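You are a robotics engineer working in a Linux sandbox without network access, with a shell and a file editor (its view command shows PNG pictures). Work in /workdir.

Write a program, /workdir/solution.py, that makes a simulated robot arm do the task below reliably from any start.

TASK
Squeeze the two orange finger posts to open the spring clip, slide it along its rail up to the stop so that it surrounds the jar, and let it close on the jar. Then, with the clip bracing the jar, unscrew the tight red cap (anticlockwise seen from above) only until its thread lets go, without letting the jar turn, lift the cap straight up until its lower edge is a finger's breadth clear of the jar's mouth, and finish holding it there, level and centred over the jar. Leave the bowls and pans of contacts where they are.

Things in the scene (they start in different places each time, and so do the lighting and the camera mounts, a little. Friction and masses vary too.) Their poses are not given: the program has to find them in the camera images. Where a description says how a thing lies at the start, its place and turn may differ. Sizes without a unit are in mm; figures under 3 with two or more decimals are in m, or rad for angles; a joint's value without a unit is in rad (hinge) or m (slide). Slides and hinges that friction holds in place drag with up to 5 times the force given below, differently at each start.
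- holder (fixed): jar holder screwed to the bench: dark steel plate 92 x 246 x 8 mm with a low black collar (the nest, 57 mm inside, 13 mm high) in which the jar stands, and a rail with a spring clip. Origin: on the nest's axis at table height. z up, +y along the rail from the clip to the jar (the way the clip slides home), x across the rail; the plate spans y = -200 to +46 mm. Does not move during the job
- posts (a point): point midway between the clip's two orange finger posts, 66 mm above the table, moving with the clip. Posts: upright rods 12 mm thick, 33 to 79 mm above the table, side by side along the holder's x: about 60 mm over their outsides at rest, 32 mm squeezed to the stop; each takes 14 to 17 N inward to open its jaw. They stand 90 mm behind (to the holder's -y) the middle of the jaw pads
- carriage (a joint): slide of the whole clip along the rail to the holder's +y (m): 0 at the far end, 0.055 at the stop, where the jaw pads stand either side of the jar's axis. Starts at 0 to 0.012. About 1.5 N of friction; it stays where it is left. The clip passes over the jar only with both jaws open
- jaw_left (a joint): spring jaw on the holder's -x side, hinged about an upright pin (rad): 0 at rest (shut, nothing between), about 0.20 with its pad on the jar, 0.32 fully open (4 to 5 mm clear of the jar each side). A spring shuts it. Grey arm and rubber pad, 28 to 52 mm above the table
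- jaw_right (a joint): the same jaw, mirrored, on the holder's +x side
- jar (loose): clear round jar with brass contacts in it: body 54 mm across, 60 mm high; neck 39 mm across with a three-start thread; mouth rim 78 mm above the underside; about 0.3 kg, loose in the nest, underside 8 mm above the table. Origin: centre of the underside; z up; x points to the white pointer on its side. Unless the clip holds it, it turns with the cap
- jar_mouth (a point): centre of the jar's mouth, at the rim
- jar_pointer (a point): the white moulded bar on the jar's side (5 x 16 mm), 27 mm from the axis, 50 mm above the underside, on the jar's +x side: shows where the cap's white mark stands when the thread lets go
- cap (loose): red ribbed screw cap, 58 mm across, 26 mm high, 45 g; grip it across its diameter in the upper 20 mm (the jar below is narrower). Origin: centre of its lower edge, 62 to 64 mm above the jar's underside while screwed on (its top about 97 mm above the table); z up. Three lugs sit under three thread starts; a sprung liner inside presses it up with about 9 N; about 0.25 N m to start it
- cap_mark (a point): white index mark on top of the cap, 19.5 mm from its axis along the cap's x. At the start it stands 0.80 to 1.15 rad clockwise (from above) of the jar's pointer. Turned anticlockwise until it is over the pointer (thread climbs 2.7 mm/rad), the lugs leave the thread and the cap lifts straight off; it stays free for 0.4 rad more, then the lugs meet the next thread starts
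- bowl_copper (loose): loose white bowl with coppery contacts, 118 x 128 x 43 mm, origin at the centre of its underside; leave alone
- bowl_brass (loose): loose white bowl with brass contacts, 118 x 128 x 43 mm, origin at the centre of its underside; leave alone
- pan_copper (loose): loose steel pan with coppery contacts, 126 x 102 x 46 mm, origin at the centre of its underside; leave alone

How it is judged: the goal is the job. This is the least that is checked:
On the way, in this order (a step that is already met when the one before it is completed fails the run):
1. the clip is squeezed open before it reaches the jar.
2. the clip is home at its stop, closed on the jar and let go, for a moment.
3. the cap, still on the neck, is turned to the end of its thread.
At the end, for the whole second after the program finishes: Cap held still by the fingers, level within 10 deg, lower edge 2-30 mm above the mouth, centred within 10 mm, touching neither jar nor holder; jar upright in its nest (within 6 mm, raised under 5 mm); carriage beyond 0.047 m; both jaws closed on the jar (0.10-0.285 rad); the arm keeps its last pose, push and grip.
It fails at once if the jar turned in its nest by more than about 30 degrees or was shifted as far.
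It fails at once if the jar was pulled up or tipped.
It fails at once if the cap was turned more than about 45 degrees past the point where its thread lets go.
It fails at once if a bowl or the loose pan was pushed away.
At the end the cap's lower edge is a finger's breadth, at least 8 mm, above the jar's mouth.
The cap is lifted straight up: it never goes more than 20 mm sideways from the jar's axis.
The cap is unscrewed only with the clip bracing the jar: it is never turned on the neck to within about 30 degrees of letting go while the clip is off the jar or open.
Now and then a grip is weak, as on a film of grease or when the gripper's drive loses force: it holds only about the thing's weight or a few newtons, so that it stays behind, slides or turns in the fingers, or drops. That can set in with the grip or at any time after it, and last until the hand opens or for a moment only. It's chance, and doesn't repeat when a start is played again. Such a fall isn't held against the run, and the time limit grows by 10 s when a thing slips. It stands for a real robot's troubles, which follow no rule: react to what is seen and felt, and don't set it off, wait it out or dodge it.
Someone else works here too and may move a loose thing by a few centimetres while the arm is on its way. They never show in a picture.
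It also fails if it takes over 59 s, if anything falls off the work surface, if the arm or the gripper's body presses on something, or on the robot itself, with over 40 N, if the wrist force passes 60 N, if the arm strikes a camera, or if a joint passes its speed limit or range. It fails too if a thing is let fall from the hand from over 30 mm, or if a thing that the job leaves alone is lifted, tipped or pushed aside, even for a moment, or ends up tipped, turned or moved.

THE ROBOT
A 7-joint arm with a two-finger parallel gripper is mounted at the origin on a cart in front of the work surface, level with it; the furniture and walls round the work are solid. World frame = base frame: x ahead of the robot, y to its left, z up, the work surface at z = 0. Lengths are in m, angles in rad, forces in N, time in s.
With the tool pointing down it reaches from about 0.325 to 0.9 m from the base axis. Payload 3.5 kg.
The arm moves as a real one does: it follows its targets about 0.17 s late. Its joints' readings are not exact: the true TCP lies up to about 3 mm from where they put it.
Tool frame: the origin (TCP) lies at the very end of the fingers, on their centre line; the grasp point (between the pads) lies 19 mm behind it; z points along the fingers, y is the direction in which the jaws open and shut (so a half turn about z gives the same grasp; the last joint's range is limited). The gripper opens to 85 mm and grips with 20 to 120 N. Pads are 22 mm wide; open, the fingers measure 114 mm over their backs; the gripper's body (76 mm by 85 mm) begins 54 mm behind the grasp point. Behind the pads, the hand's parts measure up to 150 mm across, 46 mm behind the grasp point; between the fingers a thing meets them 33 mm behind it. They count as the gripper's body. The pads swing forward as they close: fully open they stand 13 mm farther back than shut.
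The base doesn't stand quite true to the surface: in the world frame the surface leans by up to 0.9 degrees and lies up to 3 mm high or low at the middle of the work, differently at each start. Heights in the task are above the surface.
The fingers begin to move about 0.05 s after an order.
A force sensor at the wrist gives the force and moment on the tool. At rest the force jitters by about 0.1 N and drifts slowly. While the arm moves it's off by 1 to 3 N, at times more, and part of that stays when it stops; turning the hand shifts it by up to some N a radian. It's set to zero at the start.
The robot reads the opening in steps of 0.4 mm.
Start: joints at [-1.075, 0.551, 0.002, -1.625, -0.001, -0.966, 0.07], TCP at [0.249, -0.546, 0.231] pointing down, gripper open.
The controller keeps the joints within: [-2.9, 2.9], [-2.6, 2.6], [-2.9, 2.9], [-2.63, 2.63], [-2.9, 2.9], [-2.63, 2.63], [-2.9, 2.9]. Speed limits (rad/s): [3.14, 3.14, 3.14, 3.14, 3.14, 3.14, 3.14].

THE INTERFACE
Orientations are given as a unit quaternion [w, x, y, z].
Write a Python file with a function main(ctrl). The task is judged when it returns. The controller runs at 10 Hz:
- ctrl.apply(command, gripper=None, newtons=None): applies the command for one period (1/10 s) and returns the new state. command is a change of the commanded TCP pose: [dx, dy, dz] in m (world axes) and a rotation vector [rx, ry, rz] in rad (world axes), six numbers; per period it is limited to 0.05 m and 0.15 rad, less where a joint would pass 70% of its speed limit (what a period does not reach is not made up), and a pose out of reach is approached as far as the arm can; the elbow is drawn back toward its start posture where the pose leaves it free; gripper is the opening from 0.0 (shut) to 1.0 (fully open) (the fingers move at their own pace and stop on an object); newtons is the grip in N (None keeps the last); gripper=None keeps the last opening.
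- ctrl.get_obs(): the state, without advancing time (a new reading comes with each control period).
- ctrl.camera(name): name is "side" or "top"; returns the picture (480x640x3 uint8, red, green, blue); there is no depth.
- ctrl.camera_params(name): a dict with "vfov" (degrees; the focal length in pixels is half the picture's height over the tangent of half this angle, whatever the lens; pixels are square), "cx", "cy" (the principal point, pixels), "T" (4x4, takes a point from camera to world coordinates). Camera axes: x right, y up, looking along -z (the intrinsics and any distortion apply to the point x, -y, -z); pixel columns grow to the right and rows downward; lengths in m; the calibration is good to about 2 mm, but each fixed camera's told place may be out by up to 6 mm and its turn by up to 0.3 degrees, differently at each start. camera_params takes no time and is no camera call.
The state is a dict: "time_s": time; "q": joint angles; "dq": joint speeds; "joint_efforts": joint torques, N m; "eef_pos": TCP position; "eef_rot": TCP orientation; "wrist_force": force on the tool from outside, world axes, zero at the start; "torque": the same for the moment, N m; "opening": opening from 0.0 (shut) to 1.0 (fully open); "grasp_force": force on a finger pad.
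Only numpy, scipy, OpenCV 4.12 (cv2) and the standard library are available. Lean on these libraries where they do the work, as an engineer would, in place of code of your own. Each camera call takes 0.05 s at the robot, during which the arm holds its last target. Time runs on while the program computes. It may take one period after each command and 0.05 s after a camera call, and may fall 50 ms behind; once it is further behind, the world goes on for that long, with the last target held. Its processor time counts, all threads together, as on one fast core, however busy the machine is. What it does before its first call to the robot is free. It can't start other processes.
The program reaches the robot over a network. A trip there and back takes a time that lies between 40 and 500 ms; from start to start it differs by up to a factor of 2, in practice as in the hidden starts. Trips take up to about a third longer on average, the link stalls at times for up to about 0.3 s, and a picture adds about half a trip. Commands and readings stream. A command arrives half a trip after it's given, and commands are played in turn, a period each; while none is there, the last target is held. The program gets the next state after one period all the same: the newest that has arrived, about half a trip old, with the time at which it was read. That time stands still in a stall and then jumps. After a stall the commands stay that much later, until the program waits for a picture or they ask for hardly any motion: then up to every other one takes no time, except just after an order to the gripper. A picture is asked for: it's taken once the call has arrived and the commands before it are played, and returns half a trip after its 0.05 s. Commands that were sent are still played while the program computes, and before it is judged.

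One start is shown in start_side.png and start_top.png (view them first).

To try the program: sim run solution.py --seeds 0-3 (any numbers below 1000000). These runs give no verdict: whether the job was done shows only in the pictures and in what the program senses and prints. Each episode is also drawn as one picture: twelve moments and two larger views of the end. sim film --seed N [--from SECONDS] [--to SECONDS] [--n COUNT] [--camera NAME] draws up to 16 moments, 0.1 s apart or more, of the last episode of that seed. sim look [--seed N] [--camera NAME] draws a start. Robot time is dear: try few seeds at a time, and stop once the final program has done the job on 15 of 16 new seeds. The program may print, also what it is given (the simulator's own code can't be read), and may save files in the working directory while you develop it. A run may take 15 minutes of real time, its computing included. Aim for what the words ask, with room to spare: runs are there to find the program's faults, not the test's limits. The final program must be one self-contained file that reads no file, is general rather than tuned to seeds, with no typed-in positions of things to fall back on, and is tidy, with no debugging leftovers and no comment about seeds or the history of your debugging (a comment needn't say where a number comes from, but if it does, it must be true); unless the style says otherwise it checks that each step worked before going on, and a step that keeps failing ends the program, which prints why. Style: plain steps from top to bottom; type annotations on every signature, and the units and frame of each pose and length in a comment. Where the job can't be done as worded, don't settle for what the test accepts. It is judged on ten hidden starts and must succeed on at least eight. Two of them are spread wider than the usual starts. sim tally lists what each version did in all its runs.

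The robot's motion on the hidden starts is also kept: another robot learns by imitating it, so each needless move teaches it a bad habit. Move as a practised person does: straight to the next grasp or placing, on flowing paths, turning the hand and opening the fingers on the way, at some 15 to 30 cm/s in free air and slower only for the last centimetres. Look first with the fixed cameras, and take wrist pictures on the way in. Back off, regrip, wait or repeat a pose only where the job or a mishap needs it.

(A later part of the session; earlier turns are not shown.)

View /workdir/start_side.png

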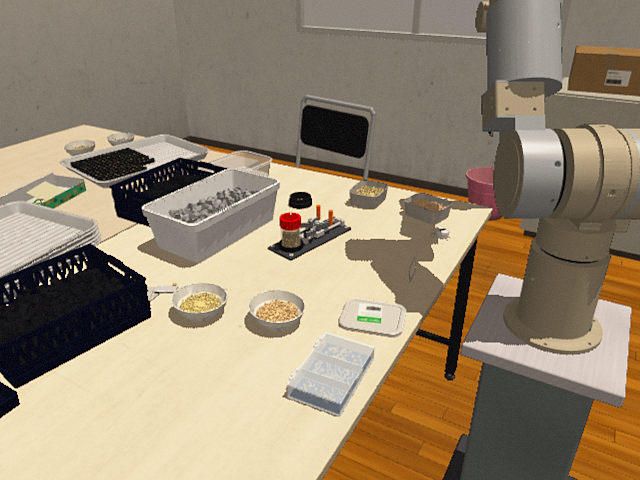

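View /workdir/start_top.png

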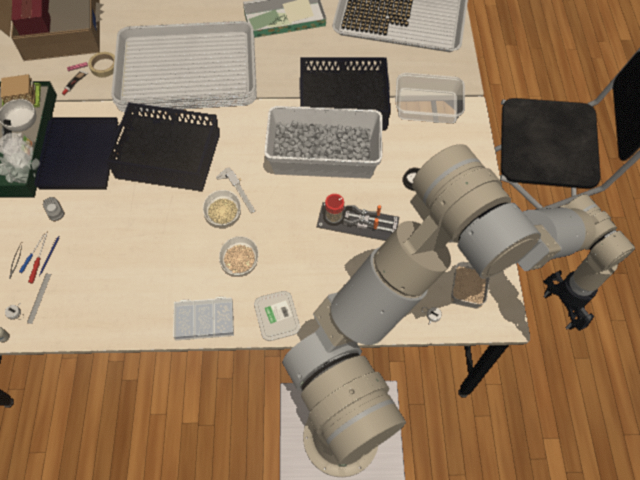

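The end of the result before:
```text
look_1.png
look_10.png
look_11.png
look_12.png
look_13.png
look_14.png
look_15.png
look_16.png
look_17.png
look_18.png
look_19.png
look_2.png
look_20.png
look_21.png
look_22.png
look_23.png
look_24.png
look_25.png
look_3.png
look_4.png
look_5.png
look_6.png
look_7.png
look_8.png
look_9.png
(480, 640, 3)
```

```bash
cd /workdir; cat > vis.py <<'E'
from dataclasses import dataclass
from typing import Any
import cv2
import numpy as np
from scipy.ndimage import map_coordinates
from scipy.optimize import least_squares
from scipy.spatial.transform import Rotation

Array = np.ndarray
UP = np.array([0.0, 0.0, 1.0])
CAP_RADIUS = 0.029
CAP_HEIGHT = 0.026
CAP_TOP = 0.097
POST_RADIUS = 0.006
POST_TOP = 0.079
POST_SHOWN = 0.030
POST_SPREAD = 0.024
POSTS_HOME = 0.090
STROKE = 0.055

class Failure(Exception):
    pass

def heading(angle: float) -> Array:
    return np.array([np.cos(angle), np.sin(angle), 0.0])

class View:
    def __init__(self, image, params):
        self.image = image
        self.pose = np.asarray(params["T"])
        self.focal = image.shape[0] / 2 / np.tan(np.radians(params["vfov"]) / 2)
        self.centre = np.array([params["cx"], params["cy"]])
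        self.shift = np.zeros(2)
        red, green, blue = cv2.split(image.astype(np.float32))
        self.warmth = (red - green) / (red + 15)
        self.paint = np.clip((self.warmth - 0.17) / 0.26, 0, 1)
        self.red = (self.warmth > 0.35) & (green - blue < 0.28 * (red - green))

    def project(self, points):
        local = (points - self.pose[:3, 3]) @ self.pose[:3, :3]
        return self.centre + self.shift + self.focal * local[..., :2] * [1, -1] / -local[..., 2:]

    def at_height(self, pixel, z):
        u, v = (pixel - self.centre - self.shift) / self.focal
        ray = self.pose[:3, :3] @ [u, -v, -1]
        return self.pose[:3, 3] + ray * (z - self.pose[2, 3]) / ray[2]

RING = np.array([heading(a) for a in np.linspace(0, 2 * np.pi, 32, endpoint=False)])

def cylinder(top, radius, height):
    return np.vstack([top + radius * RING, top + radius * RING - height * UP])

def outside(pixels, outline):
    normals = RING[:, :2].T
    return (pixels @ normals - (outline @ normals).max(axis=0)).max(axis=1)

def find_cap(view):
    mask = cv2.morphologyEx(view.red.astype(np.uint8), cv2.MORPH_CLOSE, np.ones((3, 3)))
    mask = cv2.morphologyEx(mask, cv2.MORPH_OPEN, np.ones((5, 5)))
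    _, _, stats, centroids = cv2.connectedComponentsWithStats(mask)
    best, best_misfit = None, 0.35
    for area, centroid in zip(stats[1:, cv2.CC_STAT_AREA], centroids[1:]):
        top = view.at_height(centroid, CAP_TOP - CAP_HEIGHT / 2) + CAP_HEIGHT / 2 * UP
        outline = view.project(cylinder(top, CAP_RADIUS, CAP_HEIGHT)).astype(np.float32)
        misfit = abs(area / cv2.contourArea(cv2.convexHull(outline)) - 1)
        if top[0] > 0.2 and np.hypot(top[0], top[1]) < 0.9 and misfit < best_misfit:
            best, best_misfit = top, misfit
    return best

def post_tops(cap, rail, distance):
    middle = cap - distance * heading(rail) + (POST_TOP - CAP_TOP) * UP
    across = POST_SPREAD * heading(rail - np.pi / 2)
    return np.array([middle - across, middle + across])

def post_cover(view, tops):
    u, v = np.moveaxis(view.project(tops[..., None, :] - np.linspace(0.002, POST_SHOWN, 6)[:, None] * UP), -1, 0)
    return map_coordinates(view.paint * ~view.red, [v, u], order=1).mean(axis=-1)

def locate(views):
    seen = [(view, cap) for view in views if (cap := find_cap(view)) is not None]
    if not seen: raise Failure("no cap")
    grid = [(r, d) for r in np.radians(np.arange(0, 360, 1.0)) for d in (0.132, 0.137, 0.142, 0.147)]
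    offsets = np.array([post_tops(np.zeros(3), r, d) for r, d in grid])
    covers = np.array([post_cover(view, cap + offsets) for view, cap in seen])
    best = covers.sum(axis=(0, 2)).argmax()
    rail, distance = grid[best]
    shown = covers[:, best] > 0.55
    cap0 = np.mean([cap for _, cap in seen], axis=0)
    def shapes(view, cap, rail, distance):
        return [view.project(cylinder(cap, CAP_RADIUS, CAP_HEIGHT))] + [view.project(cylinder(t, POST_RADIUS, 0.046)) for t in post_tops(cap, rail, distance)]
    patches = []
    for (view, cap), sh in zip(seen, shown):
        parts = [cylinder(cap, CAP_RADIUS, CAP_HEIGHT)] + [cylinder(t, POST_RADIUS, POST_SHOWN-0.012) for t in post_tops(cap, rail, distance)[sh]]
        mask = np.zeros(view.paint.shape, np.uint8)
        for part in parts:
            cv2.fillConvexPoly(mask, cv2.convexHull(view.project(part).round().astype(np.int32)), 1)
        v, u = np.nonzero(cv2.dilate(mask, np.ones((7, 7))))
        patches.append((np.column_stack([u, v]).astype(float), view.paint[v, u]))
    def misfit(x):
        out = []
        for k, ((view, cap), (pixels, paint)) in enumerate(zip(seen, patches)):
            c = np.array([x[2+2*k], x[3+2*k], CAP_TOP])
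            d = np.min([outside(pixels, s) for s in shapes(view, c, x[0], x[1])], axis=0)
            out.append(0.5 - 0.5*np.tanh((d-x[2+2*len(seen)+k])/0.7) - paint)
        return np.concatenate(out)
    x0 = np.concatenate([[rail, distance]] + [cap[:2] for _, cap in seen]+[np.zeros(len(seen))])
    fit = least_squares(misfit, x0, x_scale=[0.01]+[0.002]*(1+2*len(seen))+[0.5]*len(seen), loss='soft_l1', f_scale=0.3, max_nfev=15, ftol=1e-4)
    return fit.x, covers[:,best], np.sqrt(np.mean(fit.fun**2))
E
cat > t.py <<'E'
import pickle,glob,time
from vis import *
np.set_printoptions(precision=2,suppress=True,linewidth=200)
D=[pickle.load(open(f,'rb')) for f in sorted(glob.glob('data/g_*.pkl'))]
for d in D:
    t=time.process_time()
    V=[View(d[n],d[n+'_p']) for n in('side','top')]
    x,c,r=locate(V); t=time.process_time()-t
    xs=locate(V[:1])[0]; xt=locate(V[1:])[0]
    print('%.1f %.1f %.1f'%tuple(np.degrees([x[0],xs[0],xt[0]])),np.array([x[1],xs[1],xt[1]])*1e3,x[2:4]*1e3,'diff',(x[2:4]-x[4:6])*1e3,x[6:],c.ravel(),'%.2f %.2fs'%(r,t))
E
OMP_NUM_THREADS=1 python3 t.py
```

```text
118.7 118.7 118.4 [138.79 138.09 138.67] [581.31 192.38] diff [ 4.46 -9.01] [-0.31 -0.31] [0.95 0.95 0.99 0.99] 0.15 0.09s
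70.2 69.6 69.6 [132.29 130.37 133.46] [606.11  95.36] diff [-12.8   16.26] [-0.42 -0.34] [1.   1.   0.98 0.94] 0.11 0.11s
73.3 71.9 72.7 [137.46 133.47 138.74] [630.28  88.92] diff [-5.07 12.21] [-0.4  -0.33] [0.99 1.   0.95 0.87] 0.12 0.10s
71.5 71.2 71.6 [138.07 137.05 138.38] [607.7   -7.97] diff [ 4.55 -1.91] [-0.41 -0.35] [0.99 0.95 0.14 0.97] 0.13 0.12s
65.8 65.2 65.4 [137.06 135.4  137.96] [612.05  92.12] diff [3.96 3.9 ] [-0.48 -0.48] [0.96 0.91 0.88 0.9 ] 0.12 0.13s
80.2 80.2 79.9 [137.92 137.52 138.18] [528.99  82.46] diff [7.95 5.11] [-0.6  -0.45] [1.   0.98 0.88 0.9 ] 0.12 0.10s
77.8 77.8 76.0 [  142.73   142.67 -1808.09] [567.63  62.29] diff [-1.82 -4.18] [-0.28 -0.65] [1.   1.   0.43 0.5 ] 0.12 0.09s
67.1 66.3 67.0 [140.55 138.5  141.31] [598.28 118.63] diff [-2.57 -3.61] [-0.5  -0.42] [0.95 0.99 0.85 0.9 ] 0.13 0.11s
83.9 84.0 83.4 [141.47 141.75 140.97] [507.9   37.78] diff [  3.6  -10.73] [-0.4  -0.33] [1.   0.99 0.   0.94] 0.12 0.10s
102.3 102.2 120.4 [144.89 141.97 144.46] [494.37  32.37] diff [-12.3   23.05] [-0.81 -0.47] [0.9  0.92 0.   0.82] 0.14 0.10s
57.1 56.4 57.1 [136.12 134.83 136.45] [669.36 -50.54] diff [-1.25 11.  ] [-0.41 -0.46] [1.   0.95 0.97 0.98] 0.11 0.09s
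43.2 42.8 43.3 [135.58 135.43 135.27] [670.3  -17.07] diff [23.71  0.63] [-0.16 -0.35] [1.   1.   0.98 0.99] 0.11 0.09s
52.4 52.6 52.3 [142.18 142.24 142.47] [643.18  48.09] diff [ 2.55 -1.01] [-0.42 -0.58] [1.   1.   0.84 0.88] 0.12 0.12s
87.5 86.8 87.4 [142.61 139.47 143.29] [598.28 172.81] diff [-12.32  -1.85] [-0.4  -0.61] [1.   1.   0.7  0.83] 0.12 0.10s
```

```bash
cd /workdir; cat > probe_body.py <<'E'
import pickle,time
def fuse(views, caps):
    A=np.zeros((3,3)); b=np.zeros(3)
    A[2,2]=1/0.0025**2; b[2]=CAP_TOP*A[2,2]
    for v,c in zip(views,caps):
        r=c-v.pose[:3,3]; d=np.linalg.norm(r); r/=d
        W=(np.eye(3)-np.outer(r,r))/(0.003**2+(0.0025*d)**2)
        A+=W; b+=W@c
    return np.linalg.solve(A,b)
def main(ctrl):
    log=[];pics=[]
    V=[View(ctrl.camera(n),ctrl.camera_params(n)) for n in('side','top')]
    x,_,_=locate(V)
    cap=fuse(V,[np.r_[x[2:4],CAP_TOP],np.r_[x[4:6],CAP_TOP]])
    rail,dist=x[:2]; print(cap,rail,dist)
    o=ctrl.get_obs(); print(o)
    P=np.array([0.249,-0.546,0.231]); R=Rotation.from_quat(o['eef_rot'],scalar_first=True)
    yaw=np.arctan2(*R.as_matrix()[[1,0],0]); S=np.r_[P,yaw]
    def step(T,g=None,n=None,tag=''):
        nonlocal S
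        d=T-S; S=T.copy(); o=ctrl.apply([*d[:3],0,0,d[3]],g,n); log.append((tag,S.copy(),g,o)); return o
    def move(T,n,tag,g=None):
        A=S.copy()
        for i in range(1,n+1):
            s=i/n; step(A+(T-A)*(3*s*s-2*s**3),g,tag=tag)
    def hold(n,tag,g=None,N=None):
        for i in range(n): step(S,g,N,tag)
    def snap(tag):
        for n in('side','top'): pics.append((tag,n,ctrl.camera(n),ctrl.camera_params(n),ctrl.get_obs()))
    pics+= [('start',n,v.image,ctrl.camera_params(n),o) for n,v in zip(('side','top'),V)]
    posts=cap-dist*heading(rail); Y=rail-np.pi
    move(np.r_[posts[:2]+[0,-0.10],0.16,Y],24,'go'); hold(8,'h'); snap('pre')
    move(np.r_[posts[:2],0.11,Y],10,'go'); hold(8,'h'); snap('above')
    move(np.r_[posts[:2],cap[2]-0.047,Y],10,'down'); hold(6,'h'); snap('down')
    for g in np.arange(76,28,-2.): hold(1,'close',g/85,30)
    hold(8,'h',0.3,30); snap('shut')
    ac=np.r_[heading(rail-np.pi/2),0]
    for s in(1,-1,-1,1):
        move(S+s*0.0015*ac,1,'lat'); hold(8,'lat')
    pickle.dump(dict(log=log,pics=pics,cap=cap,rail=rail,dist=dist),open('data/p_%d.pkl'%time.time_ns(),'wb'))
E
cat vis.py probe_body.py > probe.py; sim run probe.py --seeds 0-1
cat > show.py <<'E'
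import pickle,glob,sys,numpy as np
from scipy.spatial.transform import Rotation
np.set_printoptions(precision=1,suppress=True,linewidth=220,floatmode='fixed')
d=pickle.load(open(sorted(glob.glob('data/p_*.pkl'))[int(sys.argv[1])],'rb'))
r=d['rail']; H=np.array([[np.sin(r),-np.cos(r),0],[np.cos(r),np.sin(r),0],[0,0,1]])
for tag,S,g,o in d['log']:
    if len(sys.argv)>2 and tag not in sys.argv[2:]: continue
    M=Rotation.from_quat(o['eef_rot'],scalar_first=True).as_matrix(); y=np.arctan2(M[1,0],M[0,0])
    print('%-5s %.2f'%(tag,o['time_s']),H@(S[:3]-d['cap'])*1e3,H@(o['eef_pos']-d['cap'])*1e3,'%.3f %.3f'%(S[3],y),'F',H@o['wrist_force'],'M',H@o['torque']*100,'g %s %.1f %.1f'%('-' if g is None else '%.0f'%(g*85),o['opening']*85,o['grasp_force']), H@M[:,2]*1e3 if 0 else '')
E
python3 show.py -1
```

```text
seed 0: ran (16.83 s, 0.09 s of it while the program computed)
  peaks (forces smoothed over 0.04 s; joint_speed as a share of its limit): {'wrist_N': 39.25, 'joint_speed': 0.32}
  printed:
    [0.6152352  0.08276153 0.09562491] 1.225045713006409 0.13229261752936944
    {'time_s': 0.4667, 'q': array([-1.07497286e+00,  5.60219411e-01,  3.33964196e-03, -1.63003164e+00,
            1.23208301e-04, -9.65502332e-01,  7.03048437e-02]), 'dq': array([ 0.00070343, -0.00319795, -0.00242061,  0.0022091 ,  0.00152269,
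           -0.00181993,  0.00035762]), 'joint_efforts': array([-6.64584227e-01, -6.58862173e+01, -5.72520150e+00,  1.70666008e+01,
           -1.21341743e+00, -7.72832328e-02,  1.13160562e-02]), 'eef_pos': array([ 0.24825132, -0.54184851,  0.22410583]), 'eef_rot': array([-0.00422308,  0.84129643, -0.54052689, -0.00575831]), 'wrist_force': array([ 0.04944535,  0.00212717, -0.05066047]), 'torque': array([ 0.00201678, -0.01168385, -0.00870037]), 'grasp_force': 0.0, 'opening': 1.0003747072599531}
seed 1: ran (16.56 s, 0.07 s of it while the program computed)
  peaks (forces smoothed over 0.04 s; joint_speed as a share of its limit): {'wrist_N': 32.5, 'joint_speed': 0.24}
  printed:
    [0.57753358 0.19861963 0.09783749] 2.0715769771714405 0.1387944785707116
    {'time_s': 0.3833, 'q': array([-1.07528092e+00,  5.51407577e-01,  3.20565403e-03, -1.62451025e+00,
            6.03564281e-05, -9.65544456e-01,  7.02968063e-02]), 'dq': array([-0.00037886, -0.00165355, -0.00173919, -0.00094993,  0.00074573,
            0.00046981,  0.0011517 ]), 'joint_efforts': array([ 6.45700836e-01, -6.95872249e+01, -5.43127067e+00,  1.89820087e+01,
           -1.19534644e+00, -3.04650927e-02,  7.09530513e-03]), 'eef_pos': array([ 0.24995889, -0.54557824,  0.23113753]), 'eef_rot': array([-7.26276431e-04,  8.41216249e-01, -5.40698133e-01,  4.73613818e-04]), 'wrist_force': array([ 0.03113987,  0.16603523, -0.13724967]), 'torque': array([-0.01198536, -0.0156216 , -0.00186646]), 'grasp_force': 0.0, 'opening': 1.0003747072599531}
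seed 0 drawn, picture: /workdir/pics/film_16_0.png
seed 1 drawn, picture: /workdir/pics/film_16_1.png
2 run
go    0.49 [-642.7 -494.1  132.8] [-644.6 -495.6  133.3] -1.142 -1.142 F [ 0.1  0.0 -0.1] M [-1.2  0.3 -1.1] g - 85.0 0.0 
go    0.59 [-633.9 -490.2  131.8] [-644.6 -495.5  133.4] -1.141 -1.143 F [-0.2  0.1 -0.1] M [-0.3  0.7  0.5] g - 85.0 0.0 
go    0.68 [-620.0 -483.9  130.1] [-642.8 -495.0  133.3] -1.139 -1.144 F [-0.0 -0.0 -0.3] M [-2.8  2.7  0.4] g - 85.0 0.0 
go    0.78 [-601.4 -475.5  127.9] [-637.0 -491.7  132.4] -1.137 -1.143 F [-0.5 -0.2 -0.7] M [-3.1  4.9  1.2] g - 85.0 0.0 
go    0.89 [-578.7 -465.3  125.2] [-624.2 -485.9  130.9] -1.134 -1.141 F [-0.7 -0.4  0.1] M [-1.9  4.0 -0.9] g - 85.0 0.0 
go    0.97 [-552.3 -453.4  122.1] [-611.6 -480.5  129.6] -1.131 -1.139 F [ 0.5 -0.3 -0.3] M [ 0.0  1.2 -0.6] g - 85.0 0.0 
go    1.08 [-522.8 -440.2  118.6] [-587.7 -470.1  127.0] -1.128 -1.136 F [-1.3  0.7  0.6] M [-1.3  1.1  1.3] g - 85.0 0.0 
go    1.19 [-490.7 -425.7  114.8] [-560.9 -458.3  124.1] -1.124 -1.132 F [-0.8  0.2 -0.9] M [-0.7  2.4 -1.2] g - 85.0 0.0 
go    1.28 [-456.6 -410.4  110.7] [-535.1 -446.9  121.2] -1.120 -1.129 F [0.6 0.3 0.6] M [-0.3  2.6 -0.6] g - 85.0 0.0 
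go    1.39 [-420.9 -394.3  106.5] [-501.7 -432.1  117.4] -1.115 -1.125 F [ 1.5  0.1 -0.5] M [-0.7  1.0 -0.3] g - 85.0 0.0 
go    1.47 [-384.1 -377.8  102.1] [-476.9 -421.1  114.6] -1.111 -1.122 F [ 1.2  0.9 -1.4] M [-0.4  1.0  0.1] g - 85.0 0.0 
go    1.59 [-346.9 -361.0   97.7] [-433.5 -401.7  109.6] -1.106 -1.116 F [-0.1  2.8 -1.3] M [ 0.2 -0.1 -0.5] g - 85.0 0.0 
go    1.69 [-309.6 -344.2   93.2] [-397.8 -385.5  105.9] -1.102 -1.113 F [-0.8 -0.0 -0.4] M [-0.3  1.3  1.3] g - 85.0 0.0 
go    1.78 [-272.8 -327.7   88.9] [-364.3 -370.5  102.3] -1.097 -1.110 F [-0.8  1.5  0.9] M [ 1.0  0.5 -0.9] g - 85.0 0.0 
go    1.88 [-237.1 -311.6   84.6] [-327.5 -352.9   97.4] -1.093 -1.105 F [-0.1  2.2  2.0] M [2.9 1.2 1.1] g - 85.0 0.0 
go    1.99 [-203.0 -296.2   80.6] [-287.8 -334.9   92.6] -1.089 -1.100 F [-0.0  0.6 -0.3] M [-0.4 -1.0 -1.3] g - 85.0 0.0 
go    2.08 [-170.9 -281.8   76.8] [-254.4 -320.3   88.6] -1.085 -1.095 F [2.5 0.5 0.0] M [ 0.3 -2.4  0.6] g - 85.0 0.0 
go    2.18 [-141.4 -268.5   73.3] [-219.6 -304.5   84.3] -1.081 -1.091 F [ 2.4  0.7 -0.6] M [ 0.6 -1.6  0.9] g - 85.0 0.0 
go    2.29 [-115.0 -256.7   70.1] [-184.6 -288.2   79.9] -1.078 -1.085 F [2.5 0.1 1.1] M [ 3.1 -4.7 -0.6] g - 85.0 0.0 
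go    2.38 [ -92.3 -246.4   67.4] [-158.2 -276.1   76.6] -1.075 -1.083 F [0.9 0.3 0.9] M [ 0.6 -1.4 -1.0] g - 85.0 0.0 
go    2.49 [ -73.7 -238.1   65.2] [-128.3 -262.3   72.8] -1.073 -1.079 F [ 1.6  0.6 -0.1] M [ 1.1 -1.3  0.3] g - 85.0 0.0 
go    2.58 [ -59.8 -231.8   63.6] [-105.9 -251.8   69.8] -1.071 -1.076 F [ 1.7  1.2 -0.2] M [ 0.6 -4.6  1.2] g - 85.0 0.0 
go    2.69 [ -51.0 -227.9   62.5] [ -83.6 -241.4   66.9] -1.070 -1.073 F [ 0.5 -0.3  0.6] M [ 2.1 -6.2 -2.1] g - 85.0 0.0 
go    2.78 [ -48.0 -226.5   62.2] [ -68.8 -234.7   64.9] -1.070 -1.071 F [1.0 0.6 1.7] M [ 4.0 -6.3 -0.7] g - 85.0 0.0 
h     2.89 [ -48.0 -226.5   62.2] [ -56.9 -229.7   63.3] -1.070 -1.070 F [0.8 0.8 0.2] M [ 2.0 -5.3  2.1] g - 85.0 0.0 
h     2.99 [ -48.0 -226.5   62.2] [ -51.4 -227.5   62.5] -1.070 -1.070 F [ 0.2  0.4 -0.2] M [ 2.1 -5.1  1.0] g - 85.0 0.0 
h     3.08 [ -48.0 -226.5   62.2] [ -49.8 -227.2   62.6] -1.070 -1.071 F [ 0.4 -0.0 -0.2] M [-0.5 -2.5  0.5] g - 85.0 0.0 
h     3.19 [ -48.0 -226.5   62.2] [ -49.1 -227.2   62.8] -1.070 -1.072 F [ 0.5 -0.1 -0.2] M [-0.6 -0.8  0.2] g - 85.0 0.0 
h     3.28 [ -48.0 -226.5   62.2] [ -48.6 -227.0   62.9] -1.070 -1.071 F [ 0.5  0.1 -0.1] M [ 0.1 -0.8  1.2] g - 85.0 0.0 
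h     3.39 [ -48.0 -226.5   62.2] [ -48.3 -226.7   62.7] -1.070 -1.071 F [ 0.3  0.0 -0.0] M [ 1.0 -0.6 -0.2] g - 85.0 0.0 
h     3.48 [ -48.0 -226.5   62.2] [ -48.0 -226.5   62.6] -1.070 -1.070 F [ 0.5  0.1 -0.0] M [-0.4 -1.1  1.3] g - 85.0 0.0 
h     3.59 [ -48.0 -226.5   62.2] [ -47.8 -226.3   62.5] -1.070 -1.069 F [ 0.5  0.2 -0.3] M [-1.4 -3.0 -0.4] g - 85.0 0.0 
go    4.03 [ -46.7 -224.1   60.8] [ -48.0 -226.4   62.5] -1.070 -1.070 F [ 0.1  0.2 -0.1] M [-0.4 -0.4  1.3] g - 85.0 0.0 
go    4.12 [ -43.0 -217.4   57.0] [ -48.0 -226.3   62.4] -1.070 -1.070 F [ 0.2 -0.0 -0.1] M [-0.5 -1.3 -0.8] g - 85.0 0.0 
go    4.23 [ -37.6 -207.6   51.4] [ -46.6 -224.6   61.6] -1.070 -1.072 F [ 0.1 -0.9 -0.1] M [-3.5  1.2 -0.6] g - 85.0 0.0 
go    4.33 [ -31.1 -195.6   44.6] [ -43.6 -219.7   58.8] -1.070 -1.072 F [ 0.3 -0.6  0.3] M [-1.7  0.5  0.3] g - 85.0 0.0 
go    4.42 [ -24.0 -182.7   37.2] [ -39.0 -210.6   53.6] -1.070 -1.071 F [-0.3 -1.1  1.1] M [-2.4  1.4  1.5] g - 85.0 0.0 
go    4.51 [ -16.9 -169.7   29.8] [ -34.1 -201.4   48.2] -1.070 -1.070 F [0.5 0.4 0.6] M [-1.6 -0.2  0.0] g - 85.0 0.0 
go    4.63 [ -10.4 -157.7   23.0] [ -25.6 -185.8   39.4] -1.070 -1.070 F [ 2.0 -0.8  0.1] M [ 0.6 -0.7  1.9] g - 85.0 0.0 
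go    4.73 [  -5.0 -147.9   17.4] [ -18.7 -173.0   32.1] -1.070 -1.069 F [ 0.9 -0.1  0.9] M [ 0.3 -2.9  0.0] g - 85.0 0.0 
go    4.83 [  -1.3 -141.3   13.6] [ -12.8 -162.0   25.8] -1.070 -1.069 F [ 0.8  0.5 -0.7] M [ 2.8 -4.0  1.4] g - 85.0 0.0 
go    4.93 [  -0.0 -138.8   12.2] [  -6.8 -150.9   19.4] -1.070 -1.069 F [ 0.1  0.4 -0.2] M [ 4.1 -1.6  0.9] g - 85.0 0.0 
h     5.03 [  -0.0 -138.8   12.2] [  -3.2 -143.5   15.1] -1.070 -1.069 F [0.1 0.3 0.2] M [ 1.8 -3.4  1.9] g - 85.0 0.0 
h     5.12 [  -0.0 -138.8   12.2] [  -1.6 -140.2   13.1] -1.070 -1.069 F [0.6 0.1 0.2] M [ 1.4 -0.7 -0.8] g - 85.0 0.0 
h     5.23 [  -0.0 -138.8   12.2] [  -1.0 -139.5   12.7] -1.070 -1.071 F [0.6 0.5 0.1] M [ 0.0 -2.0 -0.2] g - 85.0 0.0 
h     5.33 [  -0.0 -138.8   12.2] [  -0.6 -139.7   12.9] -1.070 -1.071 F [0.1 0.1 0.3] M [ 0.3 -0.9 -0.6] g - 85.0 0.0 
h     5.43 [  -0.0 -138.8   12.2] [  -0.4 -139.4   12.8] -1.070 -1.072 F [ 0.5 -0.0  0.1] M [ 1.0  1.2 -1.1] g - 85.0 0.0 
h     5.53 [  -0.0 -138.8   12.2] [  -0.3 -139.2   12.7] -1.070 -1.071 F [ 0.4 -0.1  0.2] M [-1.4  0.2 -0.6] g - 85.0 0.0 
h     5.62 [  -0.0 -138.8   12.2] [  -0.2 -139.1   12.6] -1.070 -1.071 F [0.3 0.3 0.2] M [ 0.2 -1.3  0.4] g - 85.0 0.0 
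h     5.73 [  -0.0 -138.8   12.2] [  -0.1 -138.9   12.5] -1.070 -1.071 F [0.3 0.2 0.1] M [ 0.6 -0.8  1.0] g - 85.0 0.0 
down  6.16 [  -0.0 -138.8   10.5] [   0.0 -138.7   12.5] -1.070 -1.071 F [ 0.4 -0.0  0.1] M [ 0.1 -1.2 -1.2] g - 85.0 0.0 
down  6.27 [  -0.0 -138.8    6.0] [   0.1 -138.7   12.4] -1.070 -1.071 F [0.1 0.3 0.4] M [-0.0 -0.7  1.8] g - 85.0 0.0 
down  6.34 [  -0.0 -138.8   -0.6] [   0.4 -138.9   11.8] -1.070 -1.071 F [-0.2  0.5  0.1] M [ 0.5 -0.4  0.6] g - 85.0 0.0 
down  6.46 [  -0.0 -138.8   -8.7] [   1.1 -139.1    8.5] -1.070 -1.071 F [0.3 0.1 0.1] M [ 0.9 -2.0  0.9] g - 85.0 0.0 
down  6.56 [  -0.0 -138.8  -17.4] [   0.6 -138.8    2.5] -1.070 -1.071 F [0.4 0.6 0.5] M [-0.4 -1.5  0.6] g - 85.0 0.0 
down  6.67 [  -0.0 -138.8  -26.2] [   0.2 -138.7   -5.8] -1.070 -1.070 F [-0.3 -0.2  0.6] M [-0.7  0.3 -0.8] g - 85.0 0.0 
down  6.76 [  -0.0 -138.8  -34.2] [   0.1 -138.5  -13.5] -1.070 -1.071 F [ 0.4 -0.2  0.5] M [-1.4 -1.0  2.2] g - 85.0 0.0 
down  6.87 [  -0.0 -138.8  -40.8] [  -0.2 -138.4  -22.8] -1.070 -1.071 F [ 1.1  0.3 -0.2] M [-0.1  0.1  0.8] g - 85.0 0.0 
down  6.97 [  -0.0 -138.8  -45.3] [  -0.1 -138.4  -30.4] -1.070 -1.071 F [-0.2  0.9  0.7] M [-1.0 -2.2  0.6] g - 85.0 0.0 
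down  7.07 [  -0.0 -138.8  -47.0] [  -0.1 -138.5  -37.4] -1.070 -1.071 F [ 0.4 -0.5 -0.2] M [-0.8 -1.4  1.0] g - 85.0 0.0 
h     7.17 [  -0.0 -138.8  -47.0] [  -0.3 -138.5  -42.7] -1.070 -1.071 F [ 0.3  0.8 -0.5] M [-0.2 -0.9 -0.8] g - 85.0 0.0 
h     7.26 [  -0.0 -138.8  -47.0] [  -0.2 -138.5  -45.3] -1.070 -1.071 F [ 0.0 -0.1 -0.4] M [ 1.3 -1.7  0.7] g - 85.0 0.0 
h     7.37 [  -0.0 -138.8  -47.0] [   0.0 -138.7  -46.1] -1.070 -1.071 F [-0.0  0.1  0.2] M [-0.7 -1.9  0.5] g - 85.0 0.0 
h     7.47 [  -0.0 -138.8  -47.0] [   0.2 -138.8  -46.1] -1.070 -1.071 F [ 0.2 -0.1  0.4] M [ 0.2 -1.7 -0.4] g - 85.0 0.0 
h     7.56 [  -0.0 -138.8  -47.0] [   0.3 -138.9  -46.1] -1.070 -1.071 F [0.1 0.0 0.1] M [-0.7 -1.4  0.8] g - 85.0 0.0 
h     7.65 [  -0.0 -138.8  -47.0] [   0.2 -138.9  -46.3] -1.070 -1.070 F [ 0.1 -0.0  0.1] M [-0.1 -1.5  0.2] g - 85.0 0.0 
close 8.11 [  -0.0 -138.8  -47.0] [  -0.0 -138.9  -46.6] -1.070 -1.070 F [ 0.3 -0.1  0.1] M [ 1.3 -0.1  0.8] g 76 85.0 0.0 
close 8.21 [  -0.0 -138.8  -47.0] [  -0.0 -138.8  -46.6] -1.070 -1.070 F [ 0.3  0.2 -0.0] M [ 1.2 -1.1 -0.0] g 74 78.5 0.0 
close 8.32 [  -0.0 -138.8  -47.0] [  -0.0 -138.8  -46.7] -1.070 -1.070 F [0.1 0.1 0.1] M [ 0.3 -2.4  0.1] g 72 73.9 0.0 
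close 8.42 [  -0.0 -138.8  -47.0] [  -0.1 -138.8  -46.7] -1.070 -1.070 F [ 0.3 -0.0  0.3] M [-1.0 -1.0  0.1] g 70 72.1 0.0 
close 8.51 [  -0.0 -138.8  -47.0] [  -0.1 -138.7  -46.7] -1.070 -1.070 F [ 0.2 -0.0  0.3] M [ 1.3 -2.1  0.2] g 68 69.9 0.0 
close 8.61 [  -0.0 -138.8  -47.0] [   0.0 -138.7  -46.7] -1.070 -1.070 F [0.8 0.3 0.4] M [ 1.5 -8.3  0.3] g 66 68.1 0.2 
close 8.70 [  -0.0 -138.8  -47.0] [   1.0 -138.7  -46.4] -1.070 -1.070 F [2.5 0.3 0.7] M [  4.3 -24.7   2.2] g 64 65.9 0.3 
close 8.82 [  -0.0 -138.8  -47.0] [   1.8 -138.8  -46.1] -1.070 -1.070 F [4.3 0.1 3.1] M [ -0.1 -91.0   4.4] g 62 64.1 2.3 
close 8.90 [  -0.0 -138.8  -47.0] [   2.7 -138.8  -45.8] -1.070 -1.069 F [6.4 0.8 4.0] M [  11.8 -114.5    6.0] g 60 62.0 2.5 
close 9.01 [  -0.0 -138.8  -47.0] [   3.6 -138.9  -45.5] -1.070 -1.069 F [7.2 1.1 5.3] M [   9.6 -151.0    5.7] g 58 60.2 3.7 
close 9.09 [  -0.0 -138.8  -47.0] [   3.9 -139.1  -45.2] -1.070 -1.070 F [6.4 1.1 8.8] M [  25.9 -122.8   -4.8] g 56 58.4 9.0 
close 9.21 [  -0.0 -138.8  -47.0] [   3.2 -139.4  -44.9] -1.070 -1.072 F [ 4.8  2.1 11.2] M [  37.1 -101.7  -25.8] g 54 56.2 10.8 
close 9.31 [  -0.0 -138.8  -47.0] [   3.2 -139.7  -44.6] -1.070 -1.072 F [ 4.5  1.3 13.2] M [ 13.7 -81.2 -18.7] g 52 54.4 11.4 
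close 9.40 [  -0.0 -138.8  -47.0] [   3.3 -140.1  -44.4] -1.070 -1.072 F [ 3.8  0.8 16.4] M [ -0.1 -66.3 -14.5] g 50 52.2 12.0 
close 9.50 [  -0.0 -138.8  -47.0] [   3.2 -140.4  -44.1] -1.070 -1.072 F [ 3.5  0.7 18.8] M [  1.5 -57.6 -10.5] g 48 50.4 12.4 
close 9.61 [  -0.0 -138.8  -47.0] [   3.1 -140.7  -43.8] -1.070 -1.072 F [ 3.1  1.0 19.8] M [  1.9 -54.5  -9.1] g 46 48.3 12.8 
close 9.71 [  -0.0 -138.8  -47.0] [   3.1 -140.9  -43.5] -1.070 -1.072 F [ 2.9  0.5 22.1] M [ -5.0 -42.4  -8.2] g 44 46.5 13.2 
close 9.82 [  -0.0 -138.8  -47.0] [   3.1 -141.1  -43.3] -1.070 -1.072 F [ 2.4  0.3 23.3] M [ -6.9 -38.1  -6.9] g 42 44.3 13.7 
close 9.91 [  -0.0 -138.8  -47.0] [   3.2 -141.4  -43.0] -1.070 -1.071 F [ 2.1  0.4 24.6] M [-10.4 -33.4  -3.9] g 40 42.5 14.1 
close 10.01 [  -0.0 -138.8  -47.0] [   3.1 -141.6  -42.9] -1.070 -1.071 F [ 1.8  0.3 26.4] M [-12.0 -21.7  -1.3] g 38 40.4 14.6 
close 10.12 [  -0.0 -138.8  -47.0] [   3.1 -141.7  -42.6] -1.070 -1.071 F [ 1.5 -0.0 27.4] M [-12.2 -18.8   1.8] g 36 38.6 15.0 
close 10.21 [  -0.0 -138.8  -47.0] [   3.2 -141.9  -42.5] -1.070 -1.071 F [ 1.7  0.1 29.0] M [-14.2 -17.4   3.9] g 34 36.4 15.5 
close 10.31 [  -0.0 -138.8  -47.0] [   3.3 -142.0  -42.3] -1.070 -1.071 F [ 1.6  0.0 29.9] M [-11.9 -16.5   7.2] g 32 34.6 15.9 
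close 10.41 [  -0.0 -138.8  -47.0] [   3.3 -142.1  -42.2] -1.070 -1.071 F [ 1.3 -0.0 31.1] M [-17.6 -12.4   6.3] g 30 32.4 16.4 
h     10.51 [  -0.0 -138.8  -47.0] [   3.9 -142.2  -42.0] -1.070 -1.070 F [ 2.9 -0.3 30.1] M [-21.4 -32.1   9.8] g 26 30.6 17.6 
h     10.61 [  -0.0 -138.8  -47.0] [   4.2 -142.2  -41.8] -1.070 -1.070 F [ 3.1 -0.1 30.5] M [-19.7 -36.8  12.6] g 26 28.8 28.8 
h     10.72 [  -0.0 -138.8  -47.0] [   4.2 -142.2  -41.9] -1.070 -1.070 F [ 2.9 -0.0 31.1] M [-17.4 -40.7  14.1] g 26 28.8 28.8 
h     10.81 [  -0.0 -138.8  -47.0] [   4.2 -142.2  -41.9] -1.070 -1.069 F [ 3.1 -0.1 31.6] M [-22.0 -44.9  13.8] g 26 28.8 28.8 
h     10.91 [  -0.0 -138.8  -47.0] [   4.2 -142.2  -41.9] -1.070 -1.069 F [ 3.2 -0.5 31.5] M [-26.7 -41.9  11.4] g 26 28.8 28.8 
h     11.01 [  -0.0 -138.8  -47.0] [   4.2 -142.2  -41.9] -1.070 -1.069 F [ 3.0 -0.5 31.5] M [-26.8 -40.2  10.7] g 26 28.8 28.8 
h     11.12 [  -0.0 -138.8  -47.0] [   4.2 -142.2  -41.9] -1.070 -1.069 F [ 3.1 -0.4 31.7] M [-23.8 -40.8  13.8] g 26 28.8 28.8 
h     11.22 [  -0.0 -138.8  -47.0] [   4.2 -142.2  -41.9] -1.070 -1.069 F [ 3.4 -0.3 31.7] M [-23.2 -44.0  13.3] g 26 28.8 28.8 
lat   11.67 [   1.5 -138.8  -47.0] [   4.2 -142.2  -41.9] -1.070 -1.069 F [ 3.3 -0.5 31.3] M [-24.0 -44.1  12.3] g - 28.8 28.8 
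lat   11.76 [   1.5 -138.8  -47.0] [   4.2 -142.2  -41.8] -1.070 -1.069 F [ 2.6 -0.3 30.8] M [-21.6 -30.7  13.3] g - 28.8 28.8 
lat   11.86 [   1.5 -138.8  -47.0] [   4.3 -142.2  -41.8] -1.070 -1.069 F [ 1.4 -0.3 28.8] M [-22.4 -12.5  11.0] g - 28.8 28.7 
lat   11.96 [   1.5 -138.8  -47.0] [   4.3 -142.2  -41.8] -1.070 -1.070 F [ 0.9 -0.3 29.4] M [-20.0  -4.5  10.8] g - 28.8 28.7 
lat   12.07 [   1.5 -138.8  -47.0] [   4.3 -142.2  -41.8] -1.070 -1.070 F [ 0.7 -0.5 29.3] M [-17.3  -1.1  13.0] g - 28.8 28.7 
lat   12.17 [   1.5 -138.8  -47.0] [   4.3 -142.2  -41.8] -1.070 -1.070 F [ 0.7 -0.3 29.3] M [-18.2  -0.1  11.2] g - 28.8 28.7 
lat   12.27 [   1.5 -138.8  -47.0] [   4.3 -142.2  -41.8] -1.070 -1.070 F [ 0.8 -0.3 29.1] M [-19.3  -1.4  12.1] g - 28.8 28.7 
lat   12.37 [   1.5 -138.8  -47.0] [   4.3 -142.2  -41.8] -1.070 -1.070 F [ 0.7 -0.2 29.2] M [-17.3   1.4  10.5] g - 28.8 28.7 
lat   12.47 [   1.5 -138.8  -47.0] [   4.3 -142.2  -41.8] -1.070 -1.070 F [ 0.8 -0.3 29.4] M [-18.8  -0.7  12.2] g - 28.8 28.7 
lat   12.55 [  -0.0 -138.8  -47.0] [   4.3 -142.2  -41.8] -1.070 -1.070 F [ 0.7 -0.3 29.3] M [-18.9   0.3  11.0] g - 28.8 28.7 
lat   12.66 [  -0.0 -138.8  -47.0] [   4.3 -142.2  -41.8] -1.070 -1.070 F [ 0.6 -0.3 29.3] M [-18.9  -0.1  12.0] g - 28.8 28.7 
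lat   12.76 [  -0.0 -138.8  -47.0] [   4.2 -142.2  -41.8] -1.070 -1.069 F [ 1.7 -0.5 30.6] M [-26.1 -18.4  10.8] g - 28.8 28.7 
lat   12.87 [  -0.0 -138.8  -47.0] [   4.2 -142.2  -41.8] -1.070 -1.069 F [ 2.3 -0.4 30.6] M [-21.1 -28.1  12.0] g - 28.8 28.7 
lat   12.97 [  -0.0 -138.8  -47.0] [   4.2 -142.2  -41.8] -1.070 -1.069 F [ 2.5 -0.3 30.6] M [-22.4 -30.3  11.1] g - 28.8 28.7 
lat   13.06 [  -0.0 -138.8  -47.0] [   4.2 -142.2  -41.8] -1.070 -1.069 F [ 2.3 -0.3 30.6] M [-19.6 -32.0  11.3] g - 28.8 28.8 
lat   13.16 [  -0.0 -138.8  -47.0] [   4.2 -142.2  -41.8] -1.070 -1.069 F [ 2.4 -0.3 30.6] M [-21.0 -31.5  11.6] g - 28.8 28.8 
lat   13.27 [  -0.0 -138.8  -47.0] [   4.2 -142.2  -41.8] -1.070 -1.069 F [ 2.6 -0.1 30.6] M [-19.3 -32.8  11.0] g - 28.8 28.8 
lat   13.34 [  -0.0 -138.8  -47.0] [   4.2 -142.2  -41.8] -1.070 -1.069 F [ 2.7 -0.0 30.7] M [-18.1 -31.6  11.3] g - 28.8 28.8 
lat   13.46 [  -1.5 -138.8  -47.0] [   4.2 -142.2  -41.8] -1.070 -1.069 F [ 2.7 -0.2 30.6] M [-16.8 -33.0  11.0] g - 28.8 28.8 
lat   13.57 [  -1.5 -138.8  -47.0] [   4.2 -142.2  -41.9] -1.070 -1.069 F [ 2.9 -0.1 31.0] M [-15.5 -37.3   9.6] g - 28.8 28.8 
lat   13.66 [  -1.5 -138.8  -47.0] [   4.1 -142.2  -41.8] -1.070 -1.068 F [ 4.3 -0.6 29.4] M [-24.0 -63.2  12.3] g - 28.8 28.7 
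lat   13.77 [  -1.5 -138.8  -47.0] [   4.1 -142.2  -41.8] -1.070 -1.068 F [ 5.0 -0.7 28.5] M [-27.1 -75.1  13.2] g - 28.8 28.7 
lat   13.87 [  -1.5 -138.8  -47.0] [   4.1 -142.2  -41.8] -1.070 -1.068 F [ 5.3 -0.6 28.6] M [-27.1 -79.0  11.9] g - 28.8 28.7 
lat   13.96 [  -1.5 -138.8  -47.0] [   4.1 -142.2  -41.8] -1.070 -1.068 F [ 5.0 -0.6 28.7] M [-27.9 -77.0  10.9] g - 28.8 28.7 
lat   14.07 [  -1.5 -138.8  -47.0] [   4.1 -142.2  -41.8] -1.070 -1.068 F [ 5.1 -0.7 28.8] M [-27.3 -76.8  12.4] g - 28.8 28.7 
lat   14.15 [  -1.5 -138.8  -47.0] [   4.1 -142.2  -41.8] -1.070 -1.068 F [ 5.2 -0.7 28.6] M [-26.6 -78.2  11.0] g - 28.8 28.7 
lat   14.27 [  -1.5 -138.8  -47.0] [   4.1 -142.2  -41.8] -1.070 -1.068 F [ 5.2 -0.7 28.6] M [-25.5 -78.1  11.5] g - 28.8 28.7 
lat   14.37 [  -0.0 -138.8  -47.0] [   4.1 -142.2  -41.8] -1.070 -1.068 F [ 5.2 -0.5 28.5] M [-26.0 -79.0  13.7] g - 28.8 28.7 
lat   14.46 [  -0.0 -138.8  -47.0] [   4.1 -142.2  -41.8] -1.070 -1.068 F [ 5.2 -0.5 28.5] M [-27.0 -79.2  11.3] g - 28.8 28.7 
lat   14.57 [  -0.0 -138.8  -47.0] [   4.2 -142.2  -41.8] -1.070 -1.068 F [ 3.8 -0.2 27.5] M [-19.0 -58.0  12.9] g - 28.8 28.7 
lat   14.66 [  -0.0 -138.8  -47.0] [   4.2 -142.2  -41.7] -1.070 -1.068 F [ 3.7 -0.3 27.2] M [-19.5 -50.3  12.6] g - 28.8 28.7 
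lat   14.76 [  -0.0 -138.8  -47.0] [   4.2 -142.2  -41.8] -1.070 -1.069 F [ 3.6 -0.1 27.3] M [-18.5 -47.7  10.3] g - 28.8 28.7 
lat   14.87 [  -0.0 -138.8  -47.0] [   4.2 -142.2  -41.7] -1.070 -1.069 F [ 3.3 -0.2 27.3] M [-20.8 -48.0  11.5] g - 28.8 28.6 
lat   14.97 [  -0.0 -138.8  -47.0] [   4.2 -142.2  -41.7] -1.070 -1.069 F [ 3.4 -0.2 27.3] M [-19.8 -48.1  11.6] g - 28.8 28.6 
lat   15.07 [  -0.0 -138.8  -47.0] [   4.2 -142.2  -41.7] -1.070 -1.069 F [ 3.4 -0.2 27.4] M [-18.8 -47.1   9.9] g - 28.8 28.6 
lat   15.17 [  -0.0 -138.8  -47.0] [   4.2 -142.2  -41.8] -1.070 -1.069 F [ 3.3 -0.2 27.4] M [-18.6 -47.2  11.3] g - 28.8 28.6
```

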